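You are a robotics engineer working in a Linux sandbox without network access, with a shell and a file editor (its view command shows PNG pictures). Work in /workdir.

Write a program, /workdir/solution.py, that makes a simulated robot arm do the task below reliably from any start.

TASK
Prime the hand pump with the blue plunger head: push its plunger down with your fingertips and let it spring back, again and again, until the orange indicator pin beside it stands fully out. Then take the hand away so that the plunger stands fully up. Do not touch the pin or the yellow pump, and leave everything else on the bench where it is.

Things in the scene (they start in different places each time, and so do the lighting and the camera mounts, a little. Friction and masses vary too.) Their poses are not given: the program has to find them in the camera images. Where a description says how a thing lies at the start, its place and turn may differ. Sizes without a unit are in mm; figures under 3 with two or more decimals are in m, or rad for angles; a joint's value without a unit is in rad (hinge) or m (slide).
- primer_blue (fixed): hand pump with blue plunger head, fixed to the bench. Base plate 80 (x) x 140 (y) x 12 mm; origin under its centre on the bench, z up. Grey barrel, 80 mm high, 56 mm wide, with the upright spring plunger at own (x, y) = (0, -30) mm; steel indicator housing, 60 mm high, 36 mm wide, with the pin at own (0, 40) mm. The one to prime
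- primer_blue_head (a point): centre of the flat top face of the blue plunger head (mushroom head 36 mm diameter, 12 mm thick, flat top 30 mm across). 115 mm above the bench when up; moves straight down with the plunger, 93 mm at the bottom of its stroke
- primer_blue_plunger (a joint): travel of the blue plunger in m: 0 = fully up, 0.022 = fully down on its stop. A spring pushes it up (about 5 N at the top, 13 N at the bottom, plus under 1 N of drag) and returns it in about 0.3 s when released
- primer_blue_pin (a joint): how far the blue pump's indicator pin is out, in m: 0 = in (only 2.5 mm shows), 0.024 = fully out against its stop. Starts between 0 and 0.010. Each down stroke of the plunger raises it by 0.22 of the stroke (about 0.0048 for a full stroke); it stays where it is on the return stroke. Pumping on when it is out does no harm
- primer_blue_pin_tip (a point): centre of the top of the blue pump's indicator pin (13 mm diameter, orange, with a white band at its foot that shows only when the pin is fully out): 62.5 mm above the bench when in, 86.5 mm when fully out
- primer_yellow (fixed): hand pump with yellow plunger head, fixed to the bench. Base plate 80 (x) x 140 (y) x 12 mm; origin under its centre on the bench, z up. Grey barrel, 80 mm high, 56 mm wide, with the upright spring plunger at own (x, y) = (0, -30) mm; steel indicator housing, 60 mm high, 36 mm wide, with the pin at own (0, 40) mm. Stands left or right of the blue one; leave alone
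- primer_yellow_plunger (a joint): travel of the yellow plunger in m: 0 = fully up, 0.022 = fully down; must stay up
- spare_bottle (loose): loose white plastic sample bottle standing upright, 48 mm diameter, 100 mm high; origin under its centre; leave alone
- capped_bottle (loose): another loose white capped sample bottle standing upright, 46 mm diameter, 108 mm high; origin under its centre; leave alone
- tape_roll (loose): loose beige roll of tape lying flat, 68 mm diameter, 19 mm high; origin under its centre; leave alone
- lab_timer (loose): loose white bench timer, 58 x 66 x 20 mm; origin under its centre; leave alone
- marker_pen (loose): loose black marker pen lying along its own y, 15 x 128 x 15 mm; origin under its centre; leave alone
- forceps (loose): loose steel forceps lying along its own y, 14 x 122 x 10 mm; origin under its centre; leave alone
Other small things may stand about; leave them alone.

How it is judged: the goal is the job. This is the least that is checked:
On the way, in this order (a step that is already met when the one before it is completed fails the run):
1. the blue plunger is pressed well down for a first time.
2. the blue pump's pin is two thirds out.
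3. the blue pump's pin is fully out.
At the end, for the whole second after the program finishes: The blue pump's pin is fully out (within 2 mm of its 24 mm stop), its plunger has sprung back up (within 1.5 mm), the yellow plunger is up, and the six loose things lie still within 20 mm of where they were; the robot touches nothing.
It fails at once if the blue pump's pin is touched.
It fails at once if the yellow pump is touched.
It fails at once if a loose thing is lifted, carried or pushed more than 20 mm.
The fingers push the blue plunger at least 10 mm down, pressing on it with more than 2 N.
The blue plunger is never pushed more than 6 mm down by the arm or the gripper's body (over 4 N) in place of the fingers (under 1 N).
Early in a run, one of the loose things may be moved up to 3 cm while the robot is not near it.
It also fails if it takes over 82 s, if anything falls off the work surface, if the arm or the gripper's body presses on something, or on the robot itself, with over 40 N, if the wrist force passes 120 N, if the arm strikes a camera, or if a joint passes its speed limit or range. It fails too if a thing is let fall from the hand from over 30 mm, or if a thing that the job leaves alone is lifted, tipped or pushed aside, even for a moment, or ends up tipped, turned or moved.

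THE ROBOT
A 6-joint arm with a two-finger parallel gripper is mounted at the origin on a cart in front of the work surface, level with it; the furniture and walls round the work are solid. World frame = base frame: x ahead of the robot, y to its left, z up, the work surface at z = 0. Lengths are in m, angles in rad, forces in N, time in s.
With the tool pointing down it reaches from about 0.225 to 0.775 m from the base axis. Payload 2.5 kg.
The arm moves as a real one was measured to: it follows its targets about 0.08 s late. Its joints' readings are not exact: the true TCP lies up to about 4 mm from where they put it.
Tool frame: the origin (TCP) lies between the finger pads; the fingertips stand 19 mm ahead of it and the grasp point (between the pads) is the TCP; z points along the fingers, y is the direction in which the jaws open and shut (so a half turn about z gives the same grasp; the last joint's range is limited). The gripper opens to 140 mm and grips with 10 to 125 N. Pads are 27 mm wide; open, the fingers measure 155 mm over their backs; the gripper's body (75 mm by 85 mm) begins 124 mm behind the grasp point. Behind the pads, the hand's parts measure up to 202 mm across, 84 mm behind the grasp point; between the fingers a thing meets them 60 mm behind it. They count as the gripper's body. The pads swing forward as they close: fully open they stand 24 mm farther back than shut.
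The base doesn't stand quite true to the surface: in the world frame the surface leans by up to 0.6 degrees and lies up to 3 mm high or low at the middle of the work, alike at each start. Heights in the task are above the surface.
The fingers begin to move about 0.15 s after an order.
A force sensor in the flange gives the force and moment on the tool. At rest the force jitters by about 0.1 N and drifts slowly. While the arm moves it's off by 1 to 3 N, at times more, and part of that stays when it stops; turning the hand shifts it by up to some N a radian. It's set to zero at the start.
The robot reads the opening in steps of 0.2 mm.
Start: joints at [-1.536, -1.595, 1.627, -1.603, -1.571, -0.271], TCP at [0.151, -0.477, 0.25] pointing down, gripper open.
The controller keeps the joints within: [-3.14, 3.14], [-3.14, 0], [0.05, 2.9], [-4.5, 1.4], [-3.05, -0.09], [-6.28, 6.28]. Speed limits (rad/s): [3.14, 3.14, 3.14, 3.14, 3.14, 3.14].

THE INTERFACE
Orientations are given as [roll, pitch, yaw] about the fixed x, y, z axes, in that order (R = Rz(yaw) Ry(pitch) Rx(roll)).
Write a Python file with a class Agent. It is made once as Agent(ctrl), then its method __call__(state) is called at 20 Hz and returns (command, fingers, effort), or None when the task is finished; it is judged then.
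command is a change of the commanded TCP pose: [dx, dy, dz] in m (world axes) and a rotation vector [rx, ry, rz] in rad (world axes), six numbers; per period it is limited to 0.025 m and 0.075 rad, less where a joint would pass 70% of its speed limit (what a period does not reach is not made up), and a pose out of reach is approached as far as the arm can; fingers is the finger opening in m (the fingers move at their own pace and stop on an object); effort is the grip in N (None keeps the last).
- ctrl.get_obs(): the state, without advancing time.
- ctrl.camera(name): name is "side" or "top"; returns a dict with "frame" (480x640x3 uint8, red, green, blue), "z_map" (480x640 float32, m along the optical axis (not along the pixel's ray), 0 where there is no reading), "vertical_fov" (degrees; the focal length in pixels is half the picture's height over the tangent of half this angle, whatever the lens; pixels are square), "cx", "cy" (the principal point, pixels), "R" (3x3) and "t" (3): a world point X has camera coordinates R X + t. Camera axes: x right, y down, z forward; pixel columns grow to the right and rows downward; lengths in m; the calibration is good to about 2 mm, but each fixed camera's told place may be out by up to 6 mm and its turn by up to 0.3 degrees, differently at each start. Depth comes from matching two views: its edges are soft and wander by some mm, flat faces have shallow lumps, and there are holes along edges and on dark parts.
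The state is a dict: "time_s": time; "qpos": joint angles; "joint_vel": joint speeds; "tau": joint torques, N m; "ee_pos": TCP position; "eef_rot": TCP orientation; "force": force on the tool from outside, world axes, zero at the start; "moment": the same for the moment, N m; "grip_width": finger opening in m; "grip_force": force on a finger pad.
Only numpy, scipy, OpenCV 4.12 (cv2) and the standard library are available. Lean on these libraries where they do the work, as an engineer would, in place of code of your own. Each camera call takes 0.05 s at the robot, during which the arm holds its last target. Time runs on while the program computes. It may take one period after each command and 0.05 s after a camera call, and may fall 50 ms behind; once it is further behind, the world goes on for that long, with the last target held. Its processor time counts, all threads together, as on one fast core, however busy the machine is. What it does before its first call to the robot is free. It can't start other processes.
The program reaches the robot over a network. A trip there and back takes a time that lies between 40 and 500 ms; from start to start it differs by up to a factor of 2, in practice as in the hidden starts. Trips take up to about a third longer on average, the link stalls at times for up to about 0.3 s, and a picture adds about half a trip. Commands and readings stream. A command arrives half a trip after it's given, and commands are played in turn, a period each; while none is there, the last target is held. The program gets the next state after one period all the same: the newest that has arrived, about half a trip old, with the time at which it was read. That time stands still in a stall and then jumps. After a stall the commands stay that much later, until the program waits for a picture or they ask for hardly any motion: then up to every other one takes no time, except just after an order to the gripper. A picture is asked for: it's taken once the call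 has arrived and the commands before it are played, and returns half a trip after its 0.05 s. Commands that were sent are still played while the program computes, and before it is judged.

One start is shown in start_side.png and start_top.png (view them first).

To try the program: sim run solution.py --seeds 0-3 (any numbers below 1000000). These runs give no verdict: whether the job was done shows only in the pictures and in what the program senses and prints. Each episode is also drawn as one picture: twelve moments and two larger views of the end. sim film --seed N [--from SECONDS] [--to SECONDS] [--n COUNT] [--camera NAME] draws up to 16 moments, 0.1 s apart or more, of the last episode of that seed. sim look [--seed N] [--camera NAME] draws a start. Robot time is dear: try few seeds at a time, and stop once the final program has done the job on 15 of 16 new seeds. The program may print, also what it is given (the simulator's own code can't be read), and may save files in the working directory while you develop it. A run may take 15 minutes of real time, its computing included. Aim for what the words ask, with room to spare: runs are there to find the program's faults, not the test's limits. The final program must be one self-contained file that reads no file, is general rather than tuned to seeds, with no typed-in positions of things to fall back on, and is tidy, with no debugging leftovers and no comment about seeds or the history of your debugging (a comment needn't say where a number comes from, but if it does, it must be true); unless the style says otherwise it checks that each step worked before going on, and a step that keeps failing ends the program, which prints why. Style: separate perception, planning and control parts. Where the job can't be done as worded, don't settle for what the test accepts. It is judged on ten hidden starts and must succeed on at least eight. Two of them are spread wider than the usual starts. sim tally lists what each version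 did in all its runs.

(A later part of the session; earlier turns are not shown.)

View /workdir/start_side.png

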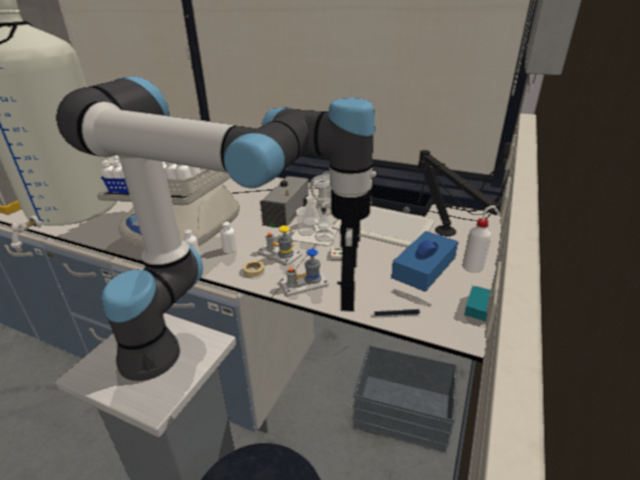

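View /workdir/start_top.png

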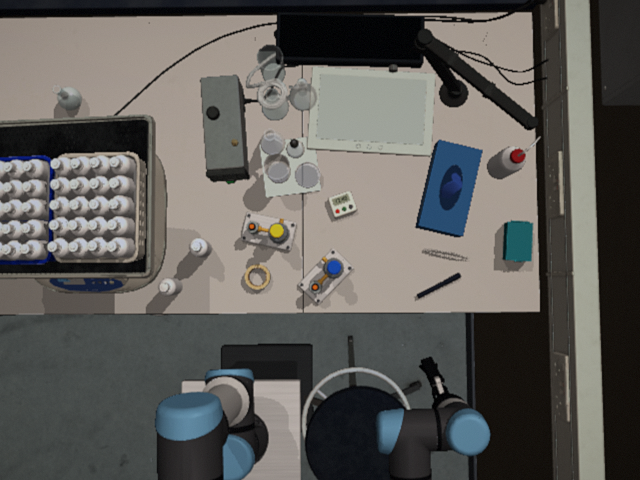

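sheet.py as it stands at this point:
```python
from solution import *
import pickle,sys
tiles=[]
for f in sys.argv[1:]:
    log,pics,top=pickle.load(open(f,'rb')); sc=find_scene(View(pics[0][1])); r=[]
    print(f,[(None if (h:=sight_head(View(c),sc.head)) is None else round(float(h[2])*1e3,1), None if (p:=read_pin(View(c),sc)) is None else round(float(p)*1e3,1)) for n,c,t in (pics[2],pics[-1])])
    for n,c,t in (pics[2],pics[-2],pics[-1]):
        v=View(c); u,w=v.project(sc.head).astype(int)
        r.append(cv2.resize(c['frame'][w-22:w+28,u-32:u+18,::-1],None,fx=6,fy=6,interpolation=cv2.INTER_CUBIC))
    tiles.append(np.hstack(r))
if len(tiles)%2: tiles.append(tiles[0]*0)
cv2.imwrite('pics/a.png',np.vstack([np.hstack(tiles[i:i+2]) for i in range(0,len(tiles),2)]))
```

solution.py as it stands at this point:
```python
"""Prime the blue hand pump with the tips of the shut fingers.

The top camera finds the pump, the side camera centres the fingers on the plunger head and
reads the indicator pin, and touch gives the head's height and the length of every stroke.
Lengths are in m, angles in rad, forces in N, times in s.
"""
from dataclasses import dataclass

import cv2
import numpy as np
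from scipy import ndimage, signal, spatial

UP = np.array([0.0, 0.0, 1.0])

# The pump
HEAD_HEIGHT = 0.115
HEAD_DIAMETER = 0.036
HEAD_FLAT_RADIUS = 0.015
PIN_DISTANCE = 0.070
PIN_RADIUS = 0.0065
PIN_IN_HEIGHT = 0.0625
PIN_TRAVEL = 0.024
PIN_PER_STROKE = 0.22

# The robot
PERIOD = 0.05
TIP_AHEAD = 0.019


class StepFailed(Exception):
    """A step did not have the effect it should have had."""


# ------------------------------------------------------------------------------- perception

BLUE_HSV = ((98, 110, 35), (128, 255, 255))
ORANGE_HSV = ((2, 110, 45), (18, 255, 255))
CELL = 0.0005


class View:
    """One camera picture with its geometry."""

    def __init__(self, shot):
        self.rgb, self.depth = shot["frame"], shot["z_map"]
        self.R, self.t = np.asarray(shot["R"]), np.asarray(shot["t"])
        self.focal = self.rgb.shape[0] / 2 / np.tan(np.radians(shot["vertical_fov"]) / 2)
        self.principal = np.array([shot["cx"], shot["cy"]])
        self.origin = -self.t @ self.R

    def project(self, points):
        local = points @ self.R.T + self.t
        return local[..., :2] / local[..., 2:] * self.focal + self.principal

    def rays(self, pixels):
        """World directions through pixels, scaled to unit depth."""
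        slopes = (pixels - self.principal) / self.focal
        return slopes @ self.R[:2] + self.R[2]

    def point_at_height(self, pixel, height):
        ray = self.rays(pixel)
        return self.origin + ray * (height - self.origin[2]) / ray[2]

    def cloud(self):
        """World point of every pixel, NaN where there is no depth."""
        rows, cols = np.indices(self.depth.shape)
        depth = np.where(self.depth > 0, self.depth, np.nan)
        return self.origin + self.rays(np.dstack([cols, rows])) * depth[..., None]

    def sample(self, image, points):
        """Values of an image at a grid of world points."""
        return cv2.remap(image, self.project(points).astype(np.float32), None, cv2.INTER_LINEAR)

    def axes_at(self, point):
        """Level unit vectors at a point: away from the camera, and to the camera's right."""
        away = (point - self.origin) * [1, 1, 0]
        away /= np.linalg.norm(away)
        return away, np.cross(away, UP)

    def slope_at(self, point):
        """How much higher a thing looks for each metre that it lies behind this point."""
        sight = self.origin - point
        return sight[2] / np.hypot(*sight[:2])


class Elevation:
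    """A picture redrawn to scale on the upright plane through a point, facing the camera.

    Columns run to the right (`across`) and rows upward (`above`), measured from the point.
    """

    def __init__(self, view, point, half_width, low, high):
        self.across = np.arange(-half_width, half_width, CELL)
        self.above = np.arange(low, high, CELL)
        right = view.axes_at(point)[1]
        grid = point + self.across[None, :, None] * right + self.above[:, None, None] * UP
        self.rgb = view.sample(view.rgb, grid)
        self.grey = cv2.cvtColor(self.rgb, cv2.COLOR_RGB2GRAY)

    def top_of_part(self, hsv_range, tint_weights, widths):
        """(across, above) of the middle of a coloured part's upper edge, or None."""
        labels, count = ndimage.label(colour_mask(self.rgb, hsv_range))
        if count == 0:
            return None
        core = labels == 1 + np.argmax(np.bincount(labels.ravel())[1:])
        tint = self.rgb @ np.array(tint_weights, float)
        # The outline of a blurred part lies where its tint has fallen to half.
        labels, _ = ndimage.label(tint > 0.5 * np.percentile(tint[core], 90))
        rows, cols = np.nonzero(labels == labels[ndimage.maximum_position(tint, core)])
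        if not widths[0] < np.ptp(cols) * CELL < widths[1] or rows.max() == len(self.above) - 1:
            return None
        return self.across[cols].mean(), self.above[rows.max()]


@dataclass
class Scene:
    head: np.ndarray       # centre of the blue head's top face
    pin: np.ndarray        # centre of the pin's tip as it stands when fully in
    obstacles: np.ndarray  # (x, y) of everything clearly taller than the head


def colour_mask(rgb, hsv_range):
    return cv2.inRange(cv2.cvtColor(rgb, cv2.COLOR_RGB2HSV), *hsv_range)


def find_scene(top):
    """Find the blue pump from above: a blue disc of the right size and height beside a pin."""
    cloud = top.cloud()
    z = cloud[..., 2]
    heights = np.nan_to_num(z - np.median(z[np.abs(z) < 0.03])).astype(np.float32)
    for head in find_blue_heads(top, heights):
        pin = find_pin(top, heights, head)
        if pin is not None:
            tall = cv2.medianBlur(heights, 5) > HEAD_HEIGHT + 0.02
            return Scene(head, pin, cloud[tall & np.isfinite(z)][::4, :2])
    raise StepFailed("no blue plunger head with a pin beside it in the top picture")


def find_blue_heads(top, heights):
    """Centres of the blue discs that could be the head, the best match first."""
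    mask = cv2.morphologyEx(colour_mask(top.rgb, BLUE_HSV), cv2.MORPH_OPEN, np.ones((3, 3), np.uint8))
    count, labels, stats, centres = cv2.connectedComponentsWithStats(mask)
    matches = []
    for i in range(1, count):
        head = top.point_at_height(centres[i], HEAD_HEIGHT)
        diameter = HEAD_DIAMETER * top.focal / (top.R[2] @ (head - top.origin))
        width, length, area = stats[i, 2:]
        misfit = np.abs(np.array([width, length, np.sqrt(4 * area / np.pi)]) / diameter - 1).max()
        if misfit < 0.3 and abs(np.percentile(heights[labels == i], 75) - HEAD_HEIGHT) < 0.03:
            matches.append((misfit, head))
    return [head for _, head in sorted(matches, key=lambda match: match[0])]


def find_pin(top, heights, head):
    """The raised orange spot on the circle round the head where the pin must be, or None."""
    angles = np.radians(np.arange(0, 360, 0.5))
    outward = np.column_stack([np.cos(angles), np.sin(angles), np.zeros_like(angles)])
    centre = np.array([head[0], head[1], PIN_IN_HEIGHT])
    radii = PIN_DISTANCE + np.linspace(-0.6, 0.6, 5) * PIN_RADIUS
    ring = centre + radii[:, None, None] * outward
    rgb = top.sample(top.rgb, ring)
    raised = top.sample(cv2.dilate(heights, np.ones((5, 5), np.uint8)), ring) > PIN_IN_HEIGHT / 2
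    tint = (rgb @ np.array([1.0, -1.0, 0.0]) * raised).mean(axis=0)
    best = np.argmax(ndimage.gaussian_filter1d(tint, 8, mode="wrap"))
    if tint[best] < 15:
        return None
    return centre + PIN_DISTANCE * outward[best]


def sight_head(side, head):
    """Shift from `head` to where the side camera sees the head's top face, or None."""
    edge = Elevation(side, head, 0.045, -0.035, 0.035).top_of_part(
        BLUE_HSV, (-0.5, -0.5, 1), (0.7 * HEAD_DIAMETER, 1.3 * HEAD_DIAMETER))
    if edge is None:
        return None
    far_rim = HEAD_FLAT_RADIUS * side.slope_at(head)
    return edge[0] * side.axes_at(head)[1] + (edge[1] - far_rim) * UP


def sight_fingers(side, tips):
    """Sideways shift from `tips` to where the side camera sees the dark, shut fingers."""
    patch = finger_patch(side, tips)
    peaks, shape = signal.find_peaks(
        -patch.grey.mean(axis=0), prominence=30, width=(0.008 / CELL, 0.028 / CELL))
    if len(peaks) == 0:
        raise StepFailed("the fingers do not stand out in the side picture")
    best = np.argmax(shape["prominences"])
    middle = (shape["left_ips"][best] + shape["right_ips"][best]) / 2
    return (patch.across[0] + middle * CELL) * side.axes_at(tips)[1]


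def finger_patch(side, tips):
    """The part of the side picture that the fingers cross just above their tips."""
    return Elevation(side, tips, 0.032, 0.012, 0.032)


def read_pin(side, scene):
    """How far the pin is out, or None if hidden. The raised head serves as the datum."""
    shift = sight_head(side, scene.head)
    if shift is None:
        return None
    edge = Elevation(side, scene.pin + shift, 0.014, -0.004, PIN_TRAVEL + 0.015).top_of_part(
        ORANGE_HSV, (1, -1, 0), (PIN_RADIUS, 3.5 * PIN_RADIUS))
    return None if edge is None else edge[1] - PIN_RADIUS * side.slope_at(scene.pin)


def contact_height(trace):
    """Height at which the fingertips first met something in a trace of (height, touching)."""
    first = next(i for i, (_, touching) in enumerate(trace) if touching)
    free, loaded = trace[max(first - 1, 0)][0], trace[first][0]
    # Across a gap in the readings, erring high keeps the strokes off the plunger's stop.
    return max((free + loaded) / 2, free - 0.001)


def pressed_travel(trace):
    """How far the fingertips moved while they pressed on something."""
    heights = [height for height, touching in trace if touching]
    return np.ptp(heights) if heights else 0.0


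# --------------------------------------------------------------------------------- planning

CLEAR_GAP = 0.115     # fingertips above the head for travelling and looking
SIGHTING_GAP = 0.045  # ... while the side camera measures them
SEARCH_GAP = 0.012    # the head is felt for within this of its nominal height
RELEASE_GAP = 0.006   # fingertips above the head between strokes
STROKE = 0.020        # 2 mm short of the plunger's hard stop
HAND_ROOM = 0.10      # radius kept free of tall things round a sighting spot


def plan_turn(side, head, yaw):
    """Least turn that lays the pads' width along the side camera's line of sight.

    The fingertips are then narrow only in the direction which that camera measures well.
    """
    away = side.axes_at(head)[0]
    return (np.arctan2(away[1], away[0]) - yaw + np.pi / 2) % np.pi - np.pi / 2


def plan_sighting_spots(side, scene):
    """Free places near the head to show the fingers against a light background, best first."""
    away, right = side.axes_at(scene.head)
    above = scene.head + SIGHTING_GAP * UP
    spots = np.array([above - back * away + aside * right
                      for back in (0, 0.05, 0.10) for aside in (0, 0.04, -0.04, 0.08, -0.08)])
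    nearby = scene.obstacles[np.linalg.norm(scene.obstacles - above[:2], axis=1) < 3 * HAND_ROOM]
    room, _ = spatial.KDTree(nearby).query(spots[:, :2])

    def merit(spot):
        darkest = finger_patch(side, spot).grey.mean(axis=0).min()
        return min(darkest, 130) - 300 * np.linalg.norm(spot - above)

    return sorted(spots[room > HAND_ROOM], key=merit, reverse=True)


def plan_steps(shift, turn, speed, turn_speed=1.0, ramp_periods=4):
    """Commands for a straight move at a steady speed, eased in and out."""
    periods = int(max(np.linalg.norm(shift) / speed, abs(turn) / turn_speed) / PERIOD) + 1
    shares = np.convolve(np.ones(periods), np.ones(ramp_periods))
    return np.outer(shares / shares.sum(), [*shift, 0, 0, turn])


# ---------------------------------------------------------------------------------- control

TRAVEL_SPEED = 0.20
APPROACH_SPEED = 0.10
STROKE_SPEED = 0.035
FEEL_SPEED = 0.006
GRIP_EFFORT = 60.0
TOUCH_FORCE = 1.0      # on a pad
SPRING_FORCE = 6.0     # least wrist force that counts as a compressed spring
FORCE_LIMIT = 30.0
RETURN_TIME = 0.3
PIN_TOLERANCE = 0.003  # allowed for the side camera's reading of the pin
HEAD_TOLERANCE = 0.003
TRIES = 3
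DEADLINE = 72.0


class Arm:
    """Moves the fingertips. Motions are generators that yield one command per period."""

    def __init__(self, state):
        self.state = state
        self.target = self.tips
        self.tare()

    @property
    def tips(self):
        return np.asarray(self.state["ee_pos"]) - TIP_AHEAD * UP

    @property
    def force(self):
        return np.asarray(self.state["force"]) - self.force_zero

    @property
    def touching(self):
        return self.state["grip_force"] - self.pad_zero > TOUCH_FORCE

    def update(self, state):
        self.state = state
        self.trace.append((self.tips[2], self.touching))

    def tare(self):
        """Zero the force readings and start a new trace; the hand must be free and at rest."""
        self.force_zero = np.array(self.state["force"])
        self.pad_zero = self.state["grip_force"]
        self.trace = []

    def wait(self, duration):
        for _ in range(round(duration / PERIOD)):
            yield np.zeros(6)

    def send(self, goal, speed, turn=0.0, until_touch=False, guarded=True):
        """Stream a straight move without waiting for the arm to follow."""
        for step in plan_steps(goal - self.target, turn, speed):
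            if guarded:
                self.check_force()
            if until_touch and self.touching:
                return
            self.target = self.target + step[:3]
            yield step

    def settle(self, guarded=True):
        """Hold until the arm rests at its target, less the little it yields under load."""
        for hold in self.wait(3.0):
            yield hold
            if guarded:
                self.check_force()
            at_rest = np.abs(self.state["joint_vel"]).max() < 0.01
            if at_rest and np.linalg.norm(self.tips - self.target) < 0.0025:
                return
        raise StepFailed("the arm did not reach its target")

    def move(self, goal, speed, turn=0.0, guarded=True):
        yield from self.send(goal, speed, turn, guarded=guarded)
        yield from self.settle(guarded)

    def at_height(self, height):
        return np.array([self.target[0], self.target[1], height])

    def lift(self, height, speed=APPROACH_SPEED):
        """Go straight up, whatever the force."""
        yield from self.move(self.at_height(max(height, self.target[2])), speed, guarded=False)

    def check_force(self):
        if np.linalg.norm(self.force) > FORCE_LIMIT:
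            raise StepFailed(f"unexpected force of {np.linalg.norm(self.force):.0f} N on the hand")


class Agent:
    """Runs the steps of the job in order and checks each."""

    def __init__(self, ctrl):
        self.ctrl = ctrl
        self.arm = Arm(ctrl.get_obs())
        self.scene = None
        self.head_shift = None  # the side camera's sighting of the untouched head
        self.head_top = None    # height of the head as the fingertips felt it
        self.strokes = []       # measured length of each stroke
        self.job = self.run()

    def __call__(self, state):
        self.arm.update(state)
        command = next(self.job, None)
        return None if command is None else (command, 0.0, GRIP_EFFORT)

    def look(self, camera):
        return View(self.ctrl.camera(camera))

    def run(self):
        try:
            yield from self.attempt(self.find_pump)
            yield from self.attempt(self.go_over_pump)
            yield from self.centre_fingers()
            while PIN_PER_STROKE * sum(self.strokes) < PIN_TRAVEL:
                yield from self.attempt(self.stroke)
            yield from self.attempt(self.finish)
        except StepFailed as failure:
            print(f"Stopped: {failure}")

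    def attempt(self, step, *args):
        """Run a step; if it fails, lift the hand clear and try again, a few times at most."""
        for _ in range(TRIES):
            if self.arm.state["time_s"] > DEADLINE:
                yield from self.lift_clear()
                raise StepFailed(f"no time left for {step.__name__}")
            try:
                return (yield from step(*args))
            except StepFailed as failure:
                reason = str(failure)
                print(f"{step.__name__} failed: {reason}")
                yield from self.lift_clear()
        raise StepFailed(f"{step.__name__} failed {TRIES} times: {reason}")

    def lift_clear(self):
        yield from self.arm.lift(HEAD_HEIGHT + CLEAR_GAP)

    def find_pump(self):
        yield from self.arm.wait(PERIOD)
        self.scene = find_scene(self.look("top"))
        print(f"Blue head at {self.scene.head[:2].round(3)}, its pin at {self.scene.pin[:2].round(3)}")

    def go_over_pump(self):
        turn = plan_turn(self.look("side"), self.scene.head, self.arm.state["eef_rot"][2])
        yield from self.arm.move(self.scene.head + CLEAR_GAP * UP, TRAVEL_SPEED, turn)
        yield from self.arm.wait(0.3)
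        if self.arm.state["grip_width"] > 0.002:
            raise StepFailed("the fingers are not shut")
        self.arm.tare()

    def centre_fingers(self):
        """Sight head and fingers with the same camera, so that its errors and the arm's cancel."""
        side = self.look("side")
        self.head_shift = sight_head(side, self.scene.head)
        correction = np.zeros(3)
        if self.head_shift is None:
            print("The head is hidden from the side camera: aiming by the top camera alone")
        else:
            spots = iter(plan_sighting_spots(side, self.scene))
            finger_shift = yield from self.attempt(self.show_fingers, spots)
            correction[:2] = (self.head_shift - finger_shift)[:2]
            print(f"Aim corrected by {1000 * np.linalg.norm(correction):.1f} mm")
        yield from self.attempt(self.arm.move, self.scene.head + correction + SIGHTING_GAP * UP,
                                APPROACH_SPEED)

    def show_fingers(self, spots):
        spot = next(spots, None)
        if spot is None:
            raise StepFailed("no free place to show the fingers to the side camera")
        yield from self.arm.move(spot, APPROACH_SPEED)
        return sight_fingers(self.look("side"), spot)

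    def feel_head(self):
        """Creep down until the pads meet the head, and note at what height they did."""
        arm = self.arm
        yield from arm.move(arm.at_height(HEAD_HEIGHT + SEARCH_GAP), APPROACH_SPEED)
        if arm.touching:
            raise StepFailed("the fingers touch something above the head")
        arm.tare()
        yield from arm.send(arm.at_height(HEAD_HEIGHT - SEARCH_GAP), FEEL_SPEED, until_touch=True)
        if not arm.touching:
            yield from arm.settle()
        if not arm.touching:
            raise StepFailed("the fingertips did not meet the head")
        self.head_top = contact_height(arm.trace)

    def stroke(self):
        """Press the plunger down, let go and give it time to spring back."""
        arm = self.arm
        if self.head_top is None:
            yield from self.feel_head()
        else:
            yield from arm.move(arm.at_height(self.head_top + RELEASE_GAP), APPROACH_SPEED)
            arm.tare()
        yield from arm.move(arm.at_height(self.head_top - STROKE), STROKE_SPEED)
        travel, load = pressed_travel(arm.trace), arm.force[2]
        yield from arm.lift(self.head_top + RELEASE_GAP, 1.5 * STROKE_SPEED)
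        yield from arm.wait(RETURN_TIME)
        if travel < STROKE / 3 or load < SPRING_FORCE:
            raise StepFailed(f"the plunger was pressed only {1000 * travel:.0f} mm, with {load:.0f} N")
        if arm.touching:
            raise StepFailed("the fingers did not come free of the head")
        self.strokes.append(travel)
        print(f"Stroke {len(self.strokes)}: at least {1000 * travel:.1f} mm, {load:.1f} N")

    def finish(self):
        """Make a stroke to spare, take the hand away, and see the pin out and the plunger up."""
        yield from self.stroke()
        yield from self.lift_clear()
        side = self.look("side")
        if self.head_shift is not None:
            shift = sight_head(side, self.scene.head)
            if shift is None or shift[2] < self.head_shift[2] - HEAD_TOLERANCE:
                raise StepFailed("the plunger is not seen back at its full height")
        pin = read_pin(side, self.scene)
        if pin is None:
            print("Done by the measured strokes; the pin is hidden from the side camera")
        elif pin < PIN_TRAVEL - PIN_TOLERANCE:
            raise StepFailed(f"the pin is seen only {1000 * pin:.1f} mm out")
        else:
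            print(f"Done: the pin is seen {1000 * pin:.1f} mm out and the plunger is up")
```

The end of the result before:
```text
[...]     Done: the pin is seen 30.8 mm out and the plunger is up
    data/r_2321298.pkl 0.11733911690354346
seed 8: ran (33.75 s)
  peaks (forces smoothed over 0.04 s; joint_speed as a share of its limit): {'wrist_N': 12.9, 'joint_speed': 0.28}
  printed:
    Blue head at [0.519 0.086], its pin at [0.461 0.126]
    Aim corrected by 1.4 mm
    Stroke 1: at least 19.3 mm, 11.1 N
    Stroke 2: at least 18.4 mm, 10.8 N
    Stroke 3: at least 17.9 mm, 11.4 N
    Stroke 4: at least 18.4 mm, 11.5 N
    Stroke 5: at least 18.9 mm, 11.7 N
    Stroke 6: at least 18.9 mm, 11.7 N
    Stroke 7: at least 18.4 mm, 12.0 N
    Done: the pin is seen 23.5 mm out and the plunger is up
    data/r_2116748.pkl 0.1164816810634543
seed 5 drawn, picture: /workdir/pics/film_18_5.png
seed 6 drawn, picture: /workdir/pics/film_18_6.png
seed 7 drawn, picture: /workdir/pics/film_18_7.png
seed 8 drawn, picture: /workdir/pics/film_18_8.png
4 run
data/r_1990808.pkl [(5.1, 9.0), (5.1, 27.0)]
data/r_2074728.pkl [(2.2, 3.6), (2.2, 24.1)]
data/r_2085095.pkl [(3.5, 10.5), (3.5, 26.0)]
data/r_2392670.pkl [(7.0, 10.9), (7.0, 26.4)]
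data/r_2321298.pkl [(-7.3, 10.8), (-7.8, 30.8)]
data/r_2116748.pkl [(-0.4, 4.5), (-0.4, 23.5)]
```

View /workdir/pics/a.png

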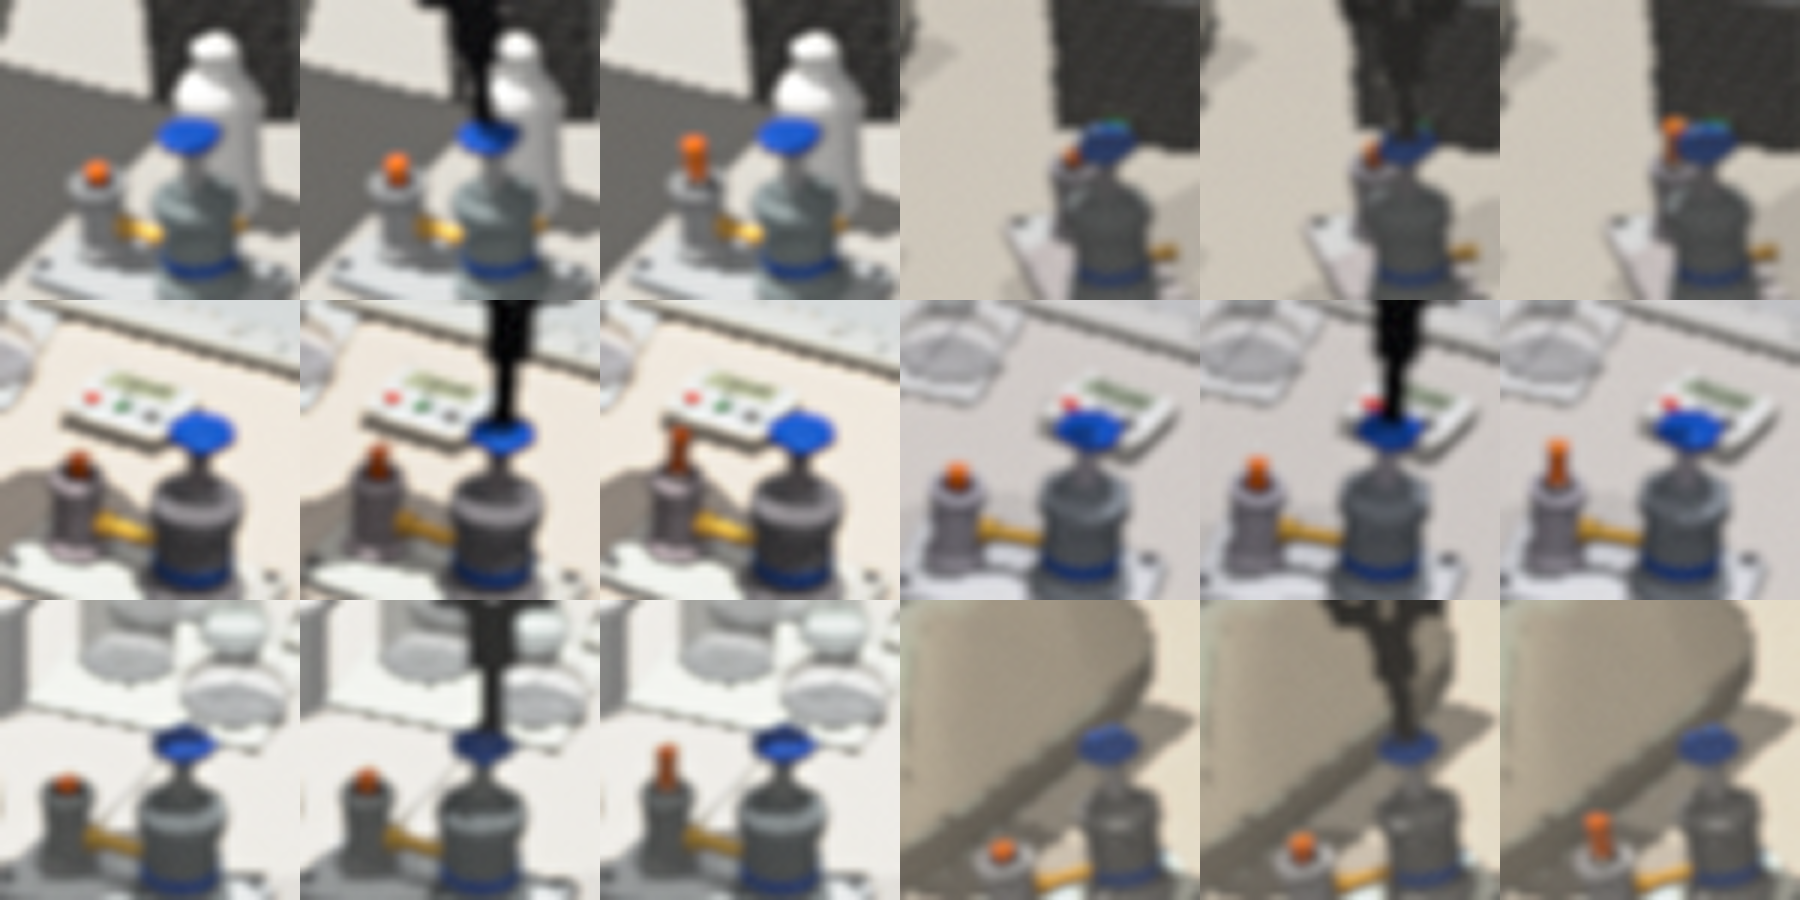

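```bash
cd /workdir; python3 - <<'E'
s=open('solution.py').read()
def rep(a,b):
    global s
    assert s.count(a)==1,a
    s=s.replace(a,b)
a=s.index("        # The outline of a blurred part"); b=s.index("@dataclass")
s=s[:a]+'''        # A low threshold keeps the shadowed side of a part that is partly lit.
        labels, _ = ndimage.label(tint > 0.3 * np.percentile(tint[core], 90))
        rows, cols = np.nonzero(labels == labels[ndimage.maximum_position(tint, core)])
        if not widths[0] < np.ptp(cols) * CELL < widths[1]:
            return None
        middle = self.across[cols].mean()
        profile = tint[:, np.abs(self.across - middle) < 0.004].mean(axis=1)
        fall = -ndimage.gaussian_filter1d(profile, 2, order=1)[:rows.max() + 6]
        edges, _ = signal.find_peaks(fall, height=0.4 * fall.max())
        return (middle, self.above[edges[-1]]) if len(edges) else None


'''+s[b:]
rep("(0.7 * HEAD_DIAMETER, 1.3 * HEAD_DIAMETER)","(0.75 * HEAD_DIAMETER, 1.35 * HEAD_DIAMETER)")
a=s.index("def plan_turn"); b=s.index("def plan_sighting_spots")
s=s[:a]+'''def plan_turn(yaw, goal_yaw):
    """Least turn to a yaw; the hand is alike after half a turn."""
    return (goal_yaw - yaw + np.pi / 2) % np.pi - np.pi / 2


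def plan_facing_yaw(side, scene):
    """Yaw that lays the pads' width along the side camera's line of sight.

    The fingertips are then narrow only in the direction which that camera measures well.
    """
    away = side.axes_at(scene.head)[0]
    return np.arctan2(away[1], away[0])


def plan_pressing_yaw(side, scene):
    """Yaw nearest to the facing one that keeps the hand's knuckles away from tall things."""
    def room(yaw):
        knuckle = KNUCKLE_OFFSET * np.array([-np.sin(yaw), np.cos(yaw)])
        distances, _ = scene.obstacles.query(scene.head[:2] + [knuckle, -knuckle])
        return min(*distances, KNUCKLE_ROOM)

    turns = np.radians(sorted(range(-90, 90, 15), key=abs))
    return max(plan_facing_yaw(side, scene) + turns, key=room)


'''+s[b:]
rep('''    nearby = scene.obstacles[np.linalg.norm(scene.obstacles - above[:2], axis=1) < 3 * HAND_ROOM]
    room, _ = spatial.KDTree(nearby).query(spots[:, :2])
''','''    room, _ = scene.obstacles.query(spots[:, :2])
''')
rep("return Scene(head, pin, cloud[tall & np.isfinite(z)][::4, :2])","return Scene(head, pin, spatial.KDTree(cloud[tall & (z > HEAD_HEIGHT)][::4, :2]))")
rep('''    head: np.ndarray       # centre of the blue head's top face
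    pin: np.ndarray        # centre of the pin's tip as it stands when fully in
    obstacles: np.ndarray  #''','''    head: np.ndarray           # centre of the blue head's top face
    pin: np.ndarray            # centre of the pin's tip as it stands when fully in
    obstacles: spatial.KDTree  #''')
a=s.index("CLEAR_GAP ="); b=s.index("def plan_turn")
s=s[:a]+'''CLEAR_GAP = 0.115      # fingertips above the head for travelling and looking
SIGHTING_GAP = 0.045   # fingertips above the head while the side camera measures them
RELEASE_GAP = 0.006    # fingertips above the head between strokes
SEARCH_GAP = 0.012     # the head is felt for within this of its nominal height
STROKE = 0.020         # 2 mm short of the plunger's hard stop
HAND_ROOM = 0.10       # radius kept free of tall things round a sighting spot
KNUCKLE_OFFSET = 0.05  # from the tool axis to either knuckle of the shut hand
KNUCKLE_ROOM = 0.065   # radius kept free of tall things round a knuckle


'''+s[b:]
rep('''        turn = plan_turn(self.look("side"), self.scene.head, self.arm.state["eef_rot"][2])
        yield from self.arm.move(self.scene.head + CLEAR_GAP * UP, TRAVEL_SPEED, turn)
        yield from self.arm.wait(0.3)
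        if self.arm.state["grip_width"] > 0.002:
            raise StepFailed("the fingers are not shut")
        self.arm.tare()
''','''        yaw = plan_facing_yaw(self.look("side"), self.scene)
        yield from self.place_hand(self.scene.head + CLEAR_GAP * UP, yaw, TRAVEL_SPEED)
        yield from self.arm.wait(0.3)
        if self.arm.state["grip_width"] > 0.002:
            raise StepFailed("the fingers are not shut")

    def place_hand(self, tips, yaw, speed):
        yield from self.arm.move(tips, speed, plan_turn(self.arm.state["eef_rot"][2], yaw))
        self.arm.tare()
''')
rep('''        yield from self.attempt(self.arm.move, self.scene.head + correction + SIGHTING_GAP * UP,
                                APPROACH_SPEED)''','''        yield from self.attempt(self.place_hand, self.scene.head + correction + SIGHTING_GAP * UP,
                                plan_pressing_yaw(side, self.scene), APPROACH_SPEED)''')
rep("HEAD_TOLERANCE = 0.003","HEAD_TOLERANCE = 0.004")
open('solution.py','w').write(s)
E
python3 sheet.py data/r_*.pkl; python3 - <<'E'
from solution import *
import pickle,glob
mm=lambda x: None if x is None else np.round(x*1e3,1)
for f in sorted(glob.glob('data/p_*')):
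    log,pics=pickle.load(open(f,'rb')); sc=find_scene(View(pics['top'][0]))
    for k,(c,st) in pics.items():
        if k[0]!='t': print(k,mm(sight_head(View(c),sc.head)),mm(read_pin(View(c),sc)))
for f in sorted(glob.glob('data/r_*')):
    log,pics,top=pickle.load(open(f,'rb')); T=View(pics[0][1]); sc=find_scene(T); s=View(pics[2][1])
    P=T.cloud(); z=P[...,2]; h=np.nan_to_num(z-np.median(z[abs(z)<.03])).astype('f4'); hb=cv2.medianBlur(h,5)
    near=np.linalg.norm(P[...,:2]-sc.head[:2],axis=-1)<.03
    print(f,round(plan_facing_yaw(s,sc),2),round(plan_pressing_yaw(s,sc),2),round(sc.obstacles.query(sc.head[:2])[0],3),'head max',hb[near].max().round(3), 'p75',np.percentile(h[np.linalg.norm(P[...,:2]-sc.head[:2],axis=-1)<.018],75).round(3))
E
```

```text
data/r_1990808.pkl [(4.6, 9.0), (4.6, 26.5)]
data/r_2074728.pkl [(3.2, 0.1), (1.7, 25.1)]
data/r_2085095.pkl [(4.0, 9.5), (3.5, 25.5)]
data/r_2113065.pkl [(-0.8, 4.9), (-0.8, 4.9)]
data/r_2116748.pkl [(0.1, 4.0), (-0.4, 22.5)]
data/r_2321298.pkl [(-1.8, 5.3), (-1.3, 24.3)]
data/r_2392670.pkl [(6.0, 11.9), (6.0, 26.9)]
s0 [ 2.2 -3.6  0.7] 2.6
s1 [ 2.1 -3.4  3.2] 0.1
s2 [ 2.2 -3.6  0.2] 3.6
s3 [ 2.5 -4.1 -5.3] 8.6
s4 [  1.7  -2.7 -38.3] 11.1
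k0 [ 2.5 -4.1 -4.3] 20.1
k1 [ 2.5 -4.1 -6.8] 26.1
k2 [ 2.5 -4.  -6.3] 29.6
k3 [ 2.4 -3.9 -4.8] 31.6
k4 [ 2.5 -4.  -4.8] 31.6
k5 [ 2.5 -4.  -4.3] 31.6
s5 [ 2.2 -3.6  3.2] 21.6
s0 None None
s1 [-1.4  4.  -0.8] 4.9
s2 [-1.4  4.  -0.8] 4.9
s3 [-1.4  4.1 -1.3] 5.4
s4 None None
k0 [-1.5  4.1 -1.3] 9.9
k1 [-1.4  4.1 -1.3] 13.9
k2 [-1.5  4.1 -1.3] 17.4
k3 [-1.4  4.1 -0.8] 20.9
k4 [-1.5  4.1 -1.3] 24.9
k5 [-1.5  4.1 -1.3] 24.9
s5 [-1.4  4.  -0.8] 24.4
data/r_1990808.pkl 0.57 0.57 0.247 head max 0.113 p75 0.108
data/r_2074728.pkl 0.56 0.56 0.245 head max 0.11 p75 0.108
data/r_2085095.pkl 0.31 0.31 0.31 head max 0.115 p75 0.11
data/r_2113065.pkl 0.34 0.34 0.304 head max 0.117 p75 0.115
data/r_2116748.pkl 0.67 0.93 0.102 head max 0.111 p75 0.106
data/r_2321298.pkl 0.44 0.44 0.323 head max 0.109 p75 0.108
data/r_2392670.pkl 0.33 0.33 0.296 head max 0.115 p75 0.11
```

```bash
cd /workdir; sim run solution.py --seeds 8 | grep -v "Stroke [2-6]"; sim run solution.py --seeds 100-105 | tee f1.txt | grep -v "Stroke [2-6]"
```

```text
seed 8: ran (33.81 s)
  peaks (forces smoothed over 0.04 s; joint_speed as a share of its limit): {'wrist_N': 12.96, 'joint_speed': 0.28}
  printed:
    Blue head at [0.519 0.086], its pin at [0.461 0.126]
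    Aim corrected by 1.4 mm
    Stroke 1: at least 18.8 mm, 12.2 N
    Stroke 7: at least 19.1 mm, 12.0 N
    Done: the pin is seen 21.5 mm out and the plunger is up
seed 8 drawn, picture: /workdir/pics/film_19_8.png
1 run
seed 100: ran (31.57 s)
  peaks (forces smoothed over 0.04 s; joint_speed as a share of its limit): {'wrist_N': 12.82, 'joint_speed': 0.28}
  printed:
    Blue head at [0.555 0.   ], its pin at [0.6   0.054]
    Aim corrected by 5.7 mm
    Stroke 1: at least 19.1 mm, 11.5 N
    Stroke 7: at least 17.8 mm, 11.8 N
    Done: the pin is seen 26.4 mm out and the plunger is up
seed 101: ran (29.9 s)
  peaks (forces smoothed over 0.04 s; joint_speed as a share of its limit): {'wrist_N': 12.69, 'joint_speed': 0.43}
  printed:
    Blue head at [ 0.39 -0.33], its pin at [ 0.406 -0.261]
    Aim corrected by 2.1 mm
    Stroke 1: at least 19.3 mm, 11.7 N
    Stroke 7: at least 18.9 mm, 11.9 N
    Done: the pin is seen 22.5 mm out and the plunger is up
seed 102: ran (32.27 s)
  peaks (forces smoothed over 0.04 s; joint_speed as a share of its limit): {'wrist_N': 12.99, 'joint_speed': 0.28}
  printed:
    Blue head at [ 0.564 -0.052], its pin at [0.576 0.017]
    Aim corrected by 0.3 mm
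    Stroke 1: at least 19.1 mm, 11.4 N
    Stroke 7: at least 19.1 mm, 11.9 N
    Done: the pin is seen 24.1 mm out and the plunger is up
seed 103: ran (30.47 s)
  peaks (forces smoothed over 0.04 s; joint_speed as a share of its limit): {'wrist_N': 12.69, 'joint_speed': 0.33}
  printed:
    Blue head at [ 0.566 -0.28 ], its pin at [ 0.549 -0.212]
    Aim corrected by 9.8 mm
    Stroke 1: at least 19.0 mm, 10.8 N
    Stroke 7: at least 18.9 mm, 12.1 N
    Done: the pin is seen 21.2 mm out and the plunger is up
seed 104: ran (43.83 s)
  peaks (forces smoothed over 0.04 s; joint_speed as a share of its limit): {'wrist_N': 12.85, 'joint_speed': 0.29}
  printed:
    Blue head at [ 0.523 -0.042], its pin at [0.56  0.018]
    Aim corrected by 5.1 mm
    Stroke 1: at least 19.3 mm, 11.9 N
    Stroke 7: at least 19.1 mm, 12.0 N
    finish failed: the pin is seen only 20.1 mm out
    Stroke 8: at least 18.4 mm, 11.7 N
    finish failed: the pin is seen only 20.1 mm out
    Stroke 9: at least 18.6 mm, 11.9 N
    finish failed: the pin is seen only 20.1 mm out
    Stopped: finish failed 3 times: the pin is seen only 20.1 mm out
seed 105: ran (29.89 s)
  peaks (forces smoothed over 0.04 s; joint_speed as a share of its limit): {'wrist_N': 12.84, 'joint_speed': 0.23}
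  printed:
    Blue head at [ 0.417 -0.464], its pin at [ 0.401 -0.396]
    Aim corrected by 9.5 mm
    Stroke 1: at least 19.0 mm, 11.9 N
    Stroke 7: at least 18.9 mm, 12.6 N
    Done: the pin is seen 21.3 mm out and the plunger is up
seed 100 drawn, picture: /workdir/pics/film_25_100.png
seed 101 drawn, picture: /workdir/pics/film_25_101.png
seed 102 drawn, picture: /workdir/pics/film_25_102.png
seed 103 drawn, picture: /workdir/pics/film_25_103.png
seed 104 drawn, picture: /workdir/pics/film_25_104.png
seed 105 drawn, picture: /workdir/pics/film_25_105.png
6 run
```

```bash
cd /workdir; cat solution.py hook.py > dbg.py; sim run dbg.py --seeds 104 > o.txt; tail -5 o.txt; f=$(grep -o 'data/r_[0-9]*.pkl' o.txt); python3 sheet.py $f data/r_2392670.pkl; python3 - $f <<'E'
from solution import *
import pickle,sys,glob
out=[]
for f in [sys.argv[1]]+[g for g in sorted(glob.glob('data/r_*')) if g!=sys.argv[1]]:
    log,pics,top=pickle.load(open(f,'rb')); T=View(pics[0][1]); sc=find_scene(T); s=View(pics[-1][1])
    sh=sight_head(s,sc.head); p=read_pin(s,sc)
    col=[]
    for v,pts in ((T,[sc.head,sc.pin]),(s,[sc.head+sh+UP*HEAD_FLAT_RADIUS*s.slope_at(sc.head),sc.pin+sh+UP*(p+PIN_RADIUS*s.slope_at(sc.pin)),sc.pin+sh-.0025*UP])):
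        u,w=v.project((sc.head+sc.pin)/2).astype(int)
        im=cv2.resize(v.rgb[w-22:w+22,u-22:u+22,::-1],None,fx=10,fy=10,interpolation=cv2.INTER_NEAREST)
        for q in pts: cv2.circle(im,tuple(((v.project(q)-[u-22,w-22]+.5)*10).astype(int).tolist()),3,(0,255,0),-1)
        col.append(im)
    out.append(np.vstack(col)); print(f,p)
cv2.imwrite('pics/b.png',np.vstack([np.hstack(out[:4]),np.hstack(out[4:8])]))
E
```

View /workdir/pics/b.png

```text
    finish failed: the pin is seen only 20.1 mm out
    Stopped: finish failed 3 times: the pin is seen only 20.1 mm out
    data/r_2013874.pkl 0.11672607940584018
seed 104 drawn, picture: /workdir/pics/film_26_104.png
1 run
data/r_2013874.pkl [(3.1, 4.1), (3.1, 20.1)]
data/r_2392670.pkl [(6.0, 11.9), (6.0, 26.9)]
data/r_2013874.pkl 0.020065266552674453
data/r_1990808.pkl 0.026496914230411603
data/r_2074728.pkl 0.025102346892825887
data/r_2085095.pkl 0.025503578318597866
data/r_2113065.pkl 0.004930973109993998
data/r_2116748.pkl 0.02251184076238755
data/r_2321298.pkl 0.024272651258330277
data/r_2392670.pkl 0.026924415006623084
```

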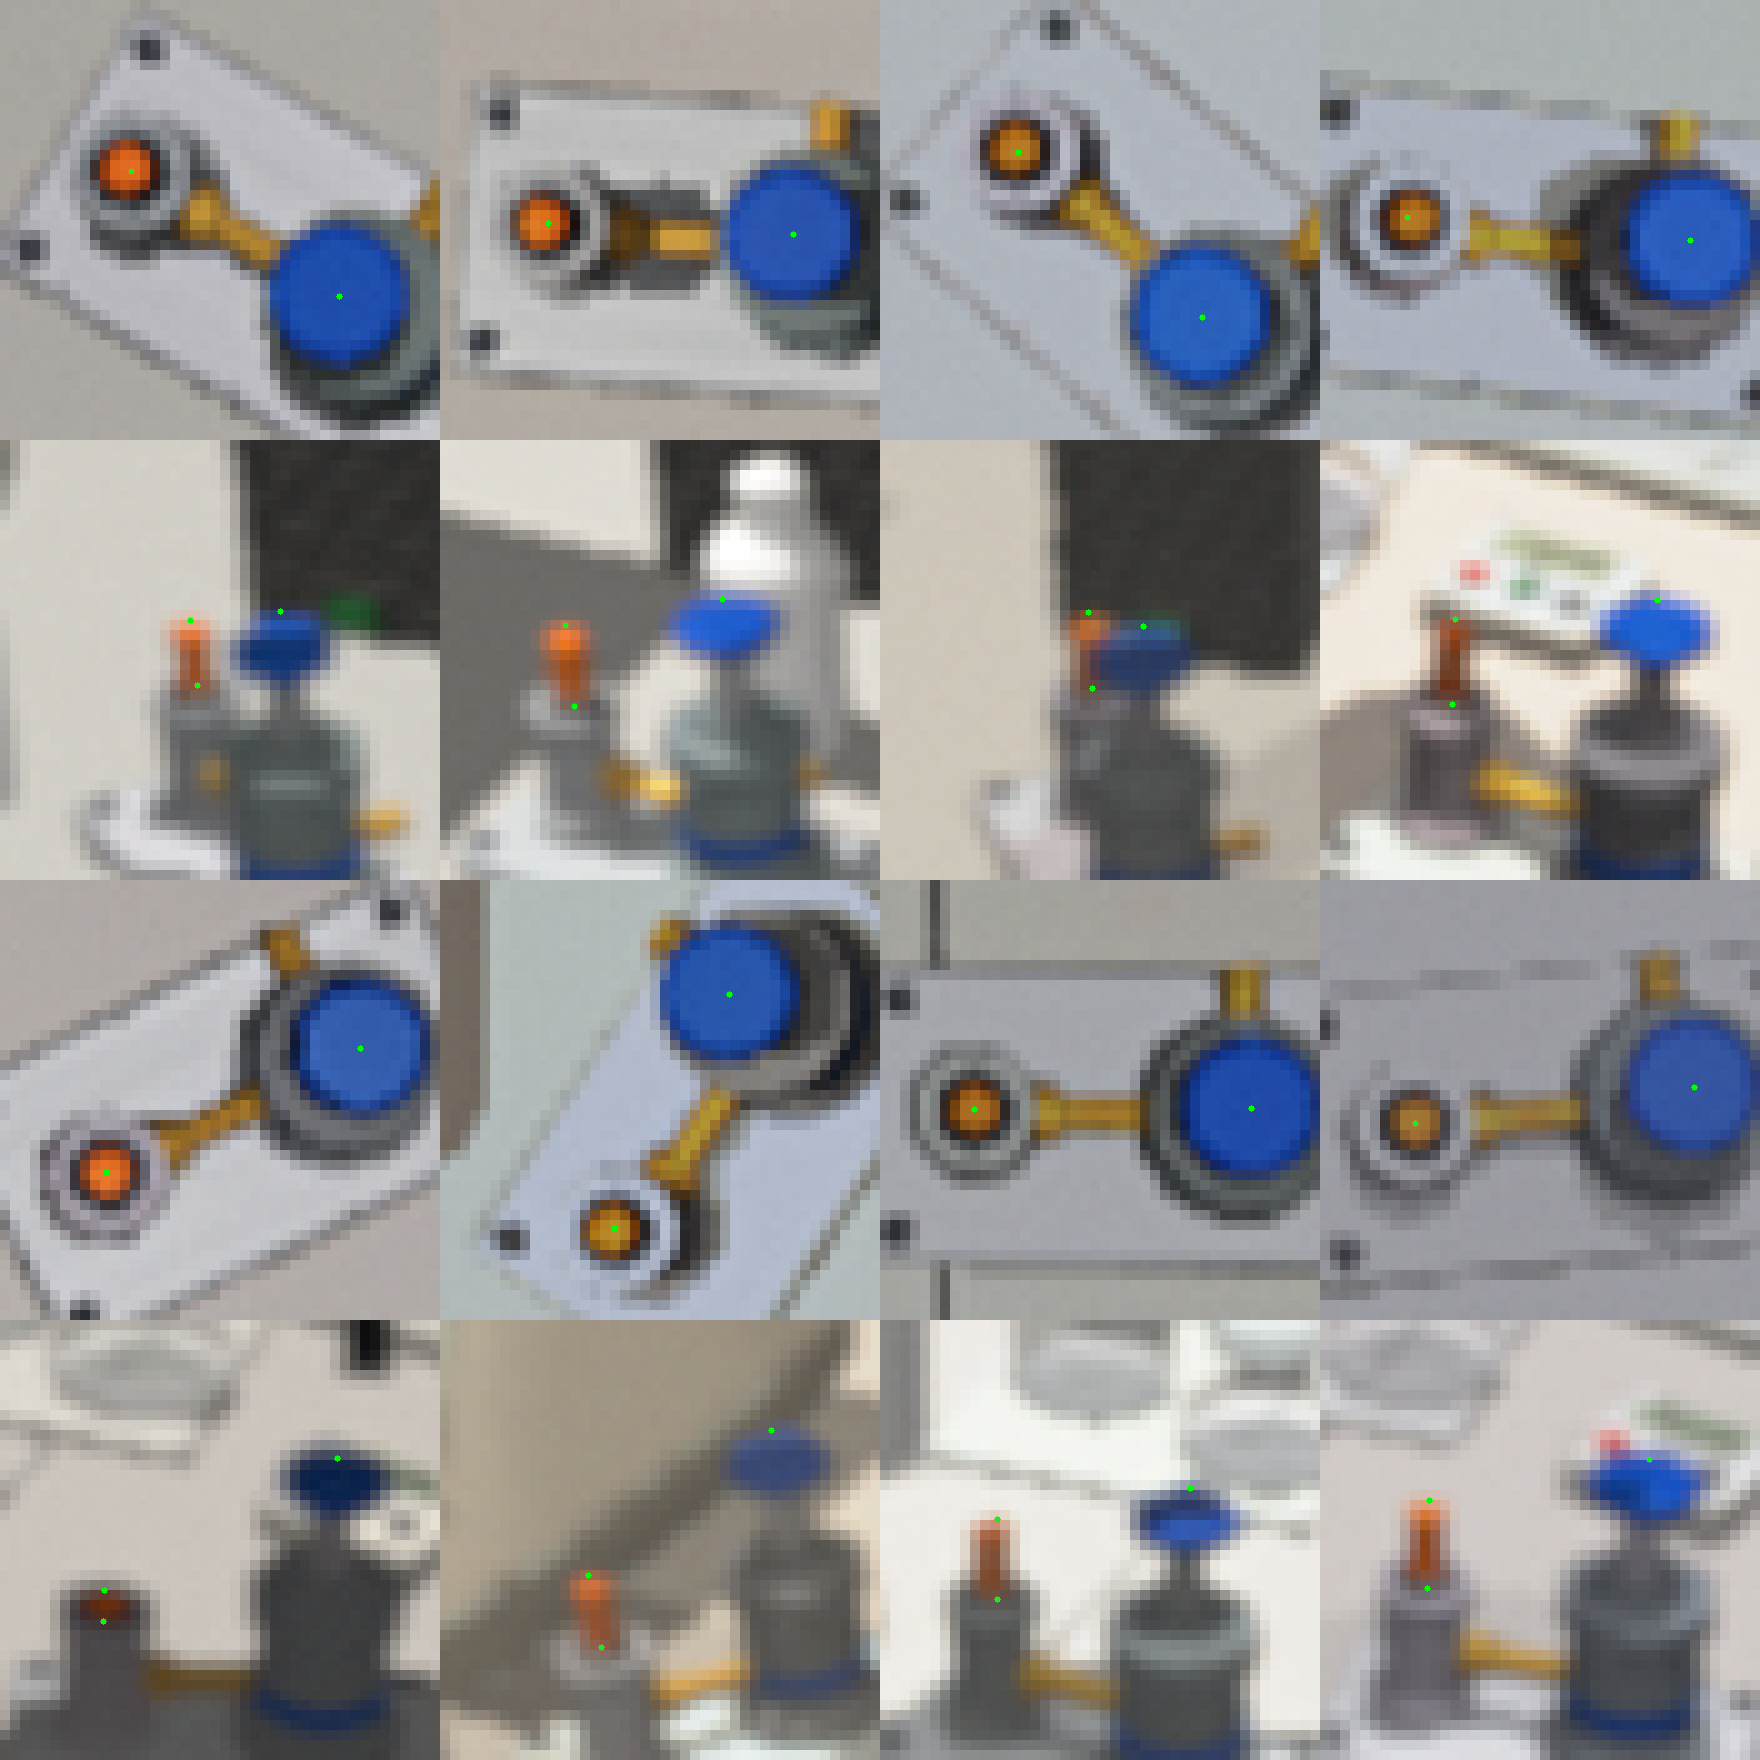

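```bash
cd /workdir; python3 - <<'E'
s=open('solution.py').read()
def rep(a,b):
    global s
    assert s.count(a)==1,a
    s=s.replace(a,b)
rep('''def read_pin(side, scene):
    """How far the pin is out, or None if hidden. The raised head serves as the datum."""
    shift = sight_head(side, scene.head)
    if shift is None:
        return None
    edge = Elevation(side, scene.pin + shift, 0.014, -0.004, PIN_TRAVEL + 0.015).top_of_part(
        ORANGE_HSV, (1, -1, 0), (PIN_RADIUS, 3.5 * PIN_RADIUS))
''','''def read_pin(side, scene, head_shift):
    """How far the pin is out, or None if hidden. The sighting of the head is the datum."""
    patch = Elevation(side, scene.pin + head_shift, 0.014, -0.004, PIN_TRAVEL + 0.015)
    edge = patch.top_of_part(ORANGE_HSV, (1, -1, 0), (PIN_RADIUS, 3.5 * PIN_RADIUS))
''')
a=s.index("    def finish(self):")
s=s[:a]+'''    def inspect(self):
        """Take the hand away, see that the plunger is up, and read the pin (None if hidden)."""
        yield from self.lift_clear()
        if self.head_shift is None:
            return None
        side = self.look("side")
        shift = sight_head(side, self.scene.head)
        if shift is None or shift[2] < self.head_shift[2] - HEAD_TOLERANCE:
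            raise StepFailed("the plunger is not seen back at its full height")
        return read_pin(side, self.scene, self.head_shift)

    def confirm_primed(self):
        """The pin is on its stop if it stands tall and one more stroke raises it no further."""
        before = yield from self.inspect()
        yield from self.stroke()
        after = yield from self.inspect()
        if before is None or after is None:
            print("Done by the measured strokes; the side camera cannot read the pin")
            return
        readings = f"the pin reads {1000 * before:.1f} mm, then {1000 * after:.1f} mm a stroke later"
        if after < PIN_TRAVEL - PIN_TOLERANCE or after - before > PIN_PER_STROKE * STROKE / 2:
            raise StepFailed(readings)
        print(f"Done: {readings}, and the plunger is up")
'''
rep("self.attempt(self.finish)","self.attempt(self.confirm_primed)")
a=s.index("TOUCH_FORCE ="); b=s.index("TRIES =")
s=s[:a]+'''TOUCH_FORCE = 1.0       # on a pad
SPRING_FORCE = 6.0      # least wrist force that counts as a compressed spring
FORCE_LIMIT = 30.0
RETURN_TIME = 0.3
PIN_TOLERANCE = 0.006   # allowed for the side camera's reading of the pin against the head
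HEAD_TOLERANCE = 0.004  # allowed between two of its sightings of the raised head
'''+s[b:]
rep('''    mask = cv2.morphologyEx(colour_mask(top.rgb, BLUE_HSV), cv2.MORPH_OPEN, np.ones((3, 3), np.uint8))
''','''    mask = colour_mask(top.rgb, BLUE_HSV)
    mask = cv2.morphologyEx(mask, cv2.MORPH_OPEN, np.ones((3, 3), np.uint8))
''')
open('solution.py','w').write(s)
E
sim run solution.py --seeds 200-207 | tee f2.txt | grep -v "Stroke [2-6]\|printed"
```

```text
seed 200: ran (35.59 s)
  peaks (forces smoothed over 0.04 s; joint_speed as a share of its limit): {'wrist_N': 12.9, 'joint_speed': 0.3}
    Blue head at [0.464 0.063], its pin at [0.441 0.129]
    Aim corrected by 3.0 mm
    Stroke 1: at least 19.3 mm, 11.3 N
    Stroke 7: at least 18.7 mm, 11.9 N
    Done: the pin reads 24.6 mm, then 24.6 mm a stroke later, and the plunger is up
seed 201: ran (34.34 s)
  peaks (forces smoothed over 0.04 s; joint_speed as a share of its limit): {'wrist_N': 12.9, 'joint_speed': 0.28}
    Blue head at [0.531 0.044], its pin at [0.507 0.109]
    Aim corrected by 3.0 mm
    Stroke 1: at least 19.3 mm, 11.5 N
    Stroke 7: at least 18.1 mm, 12.1 N
    Done: the pin reads 23.1 mm, then 23.1 mm a stroke later, and the plunger is up
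seed 202: ran (34.11 s)
  peaks (forces smoothed over 0.04 s; joint_speed as a share of its limit): {'wrist_N': 12.91, 'joint_speed': 0.29}
    Blue head at [ 0.499 -0.005], its pin at [0.498 0.065]
    Aim corrected by 3.1 mm
    Stroke 1: at least 19.3 mm, 12.1 N
    Stroke 7: at least 18.4 mm, 12.1 N
    Done: the pin reads 27.5 mm, then 27.5 mm a stroke later, and the plunger is up
seed 203: ran (35.86 s)
  peaks (forces smoothed over 0.04 s; joint_speed as a share of its limit): {'wrist_N': 12.87, 'joint_speed': 0.28}
    Blue head at [0.523 0.052], its pin at [0.541 0.12 ]
    Aim corrected by 7.5 mm
    Stroke 1: at least 19.2 mm, 10.8 N
    Stroke 7: at least 17.3 mm, 11.5 N
    Done: the pin reads 26.7 mm, then 26.7 mm a stroke later, and the plunger is up
seed 204: ran (37.38 s)
  peaks (forces smoothed over 0.04 s; joint_speed as a share of its limit): {'wrist_N': 13.0, 'joint_speed': 0.29}
    Blue head at [0.492 0.052], its pin at [0.513 0.119]
    Aim corrected by 9.3 mm
    Stroke 1: at least 19.3 mm, 11.2 N
    Stroke 7: at least 18.6 mm, 12.1 N
    Done: the pin reads 23.8 mm, then 23.8 mm a stroke later, and the plunger is up
seed 205: ran (39.07 s)
  peaks (forces smoothed over 0.04 s; joint_speed as a share of its limit): {'wrist_N': 12.8, 'joint_speed': 0.27}
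    Blue head at [0.589 0.057], its pin at [0.607 0.125]
    Aim corrected by 1.0 mm
    Stroke 1: at least 19.1 mm, 11.4 N
    Stroke 7: at least 19.0 mm, 11.7 N
    Stroke 8: at least 18.7 mm, 12.5 N
    Done: the pin reads 25.5 mm, then 25.5 mm a stroke later, and the plunger is up
seed 206: ran (42.34 s)
  peaks (forces smoothed over 0.04 s; joint_speed as a share of its limit): {'wrist_N': 12.83, 'joint_speed': 0.27}
    Blue head at [0.577 0.021], its pin at [0.564 0.09 ]
    Aim corrected by 0.8 mm
    Stroke 1: at least 19.1 mm, 11.7 N
    Stroke 7: at least 17.5 mm, 12.6 N
    confirm_primed failed: the pin reads 22.2 mm, then 25.2 mm a stroke later
    Stroke 8: at least 18.7 mm, 11.9 N
    Done: the pin reads 22.7 mm, then 24.2 mm a stroke later, and the plunger is up
seed 207: ran (37.48 s)
  peaks (forces smoothed over 0.04 s; joint_speed as a share of its limit): {'wrist_N': 13.0, 'joint_speed': 0.3}
    Blue head at [0.466 0.071], its pin at [0.429 0.131]
    Aim corrected by 0.7 mm
    Stroke 1: at least 19.4 mm, 11.9 N
    Stroke 7: at least 19.5 mm, 11.1 N
    Done: the pin reads 23.6 mm, then 23.6 mm a stroke later, and the plunger is up
seed 200 drawn, picture: /workdir/pics/film_34_200.png
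seed 201 drawn, picture: /workdir/pics/film_34_201.png
seed 202 drawn, picture: /workdir/pics/film_34_202.png
seed 203 drawn, picture: /workdir/pics/film_34_203.png
seed 204 drawn, picture: /workdir/pics/film_34_204.png
seed 205 drawn, picture: /workdir/pics/film_34_205.png
seed 206 drawn, picture: /workdir/pics/film_34_206.png
seed 207 drawn, picture: /workdir/pics/film_34_207.png
8 run
```

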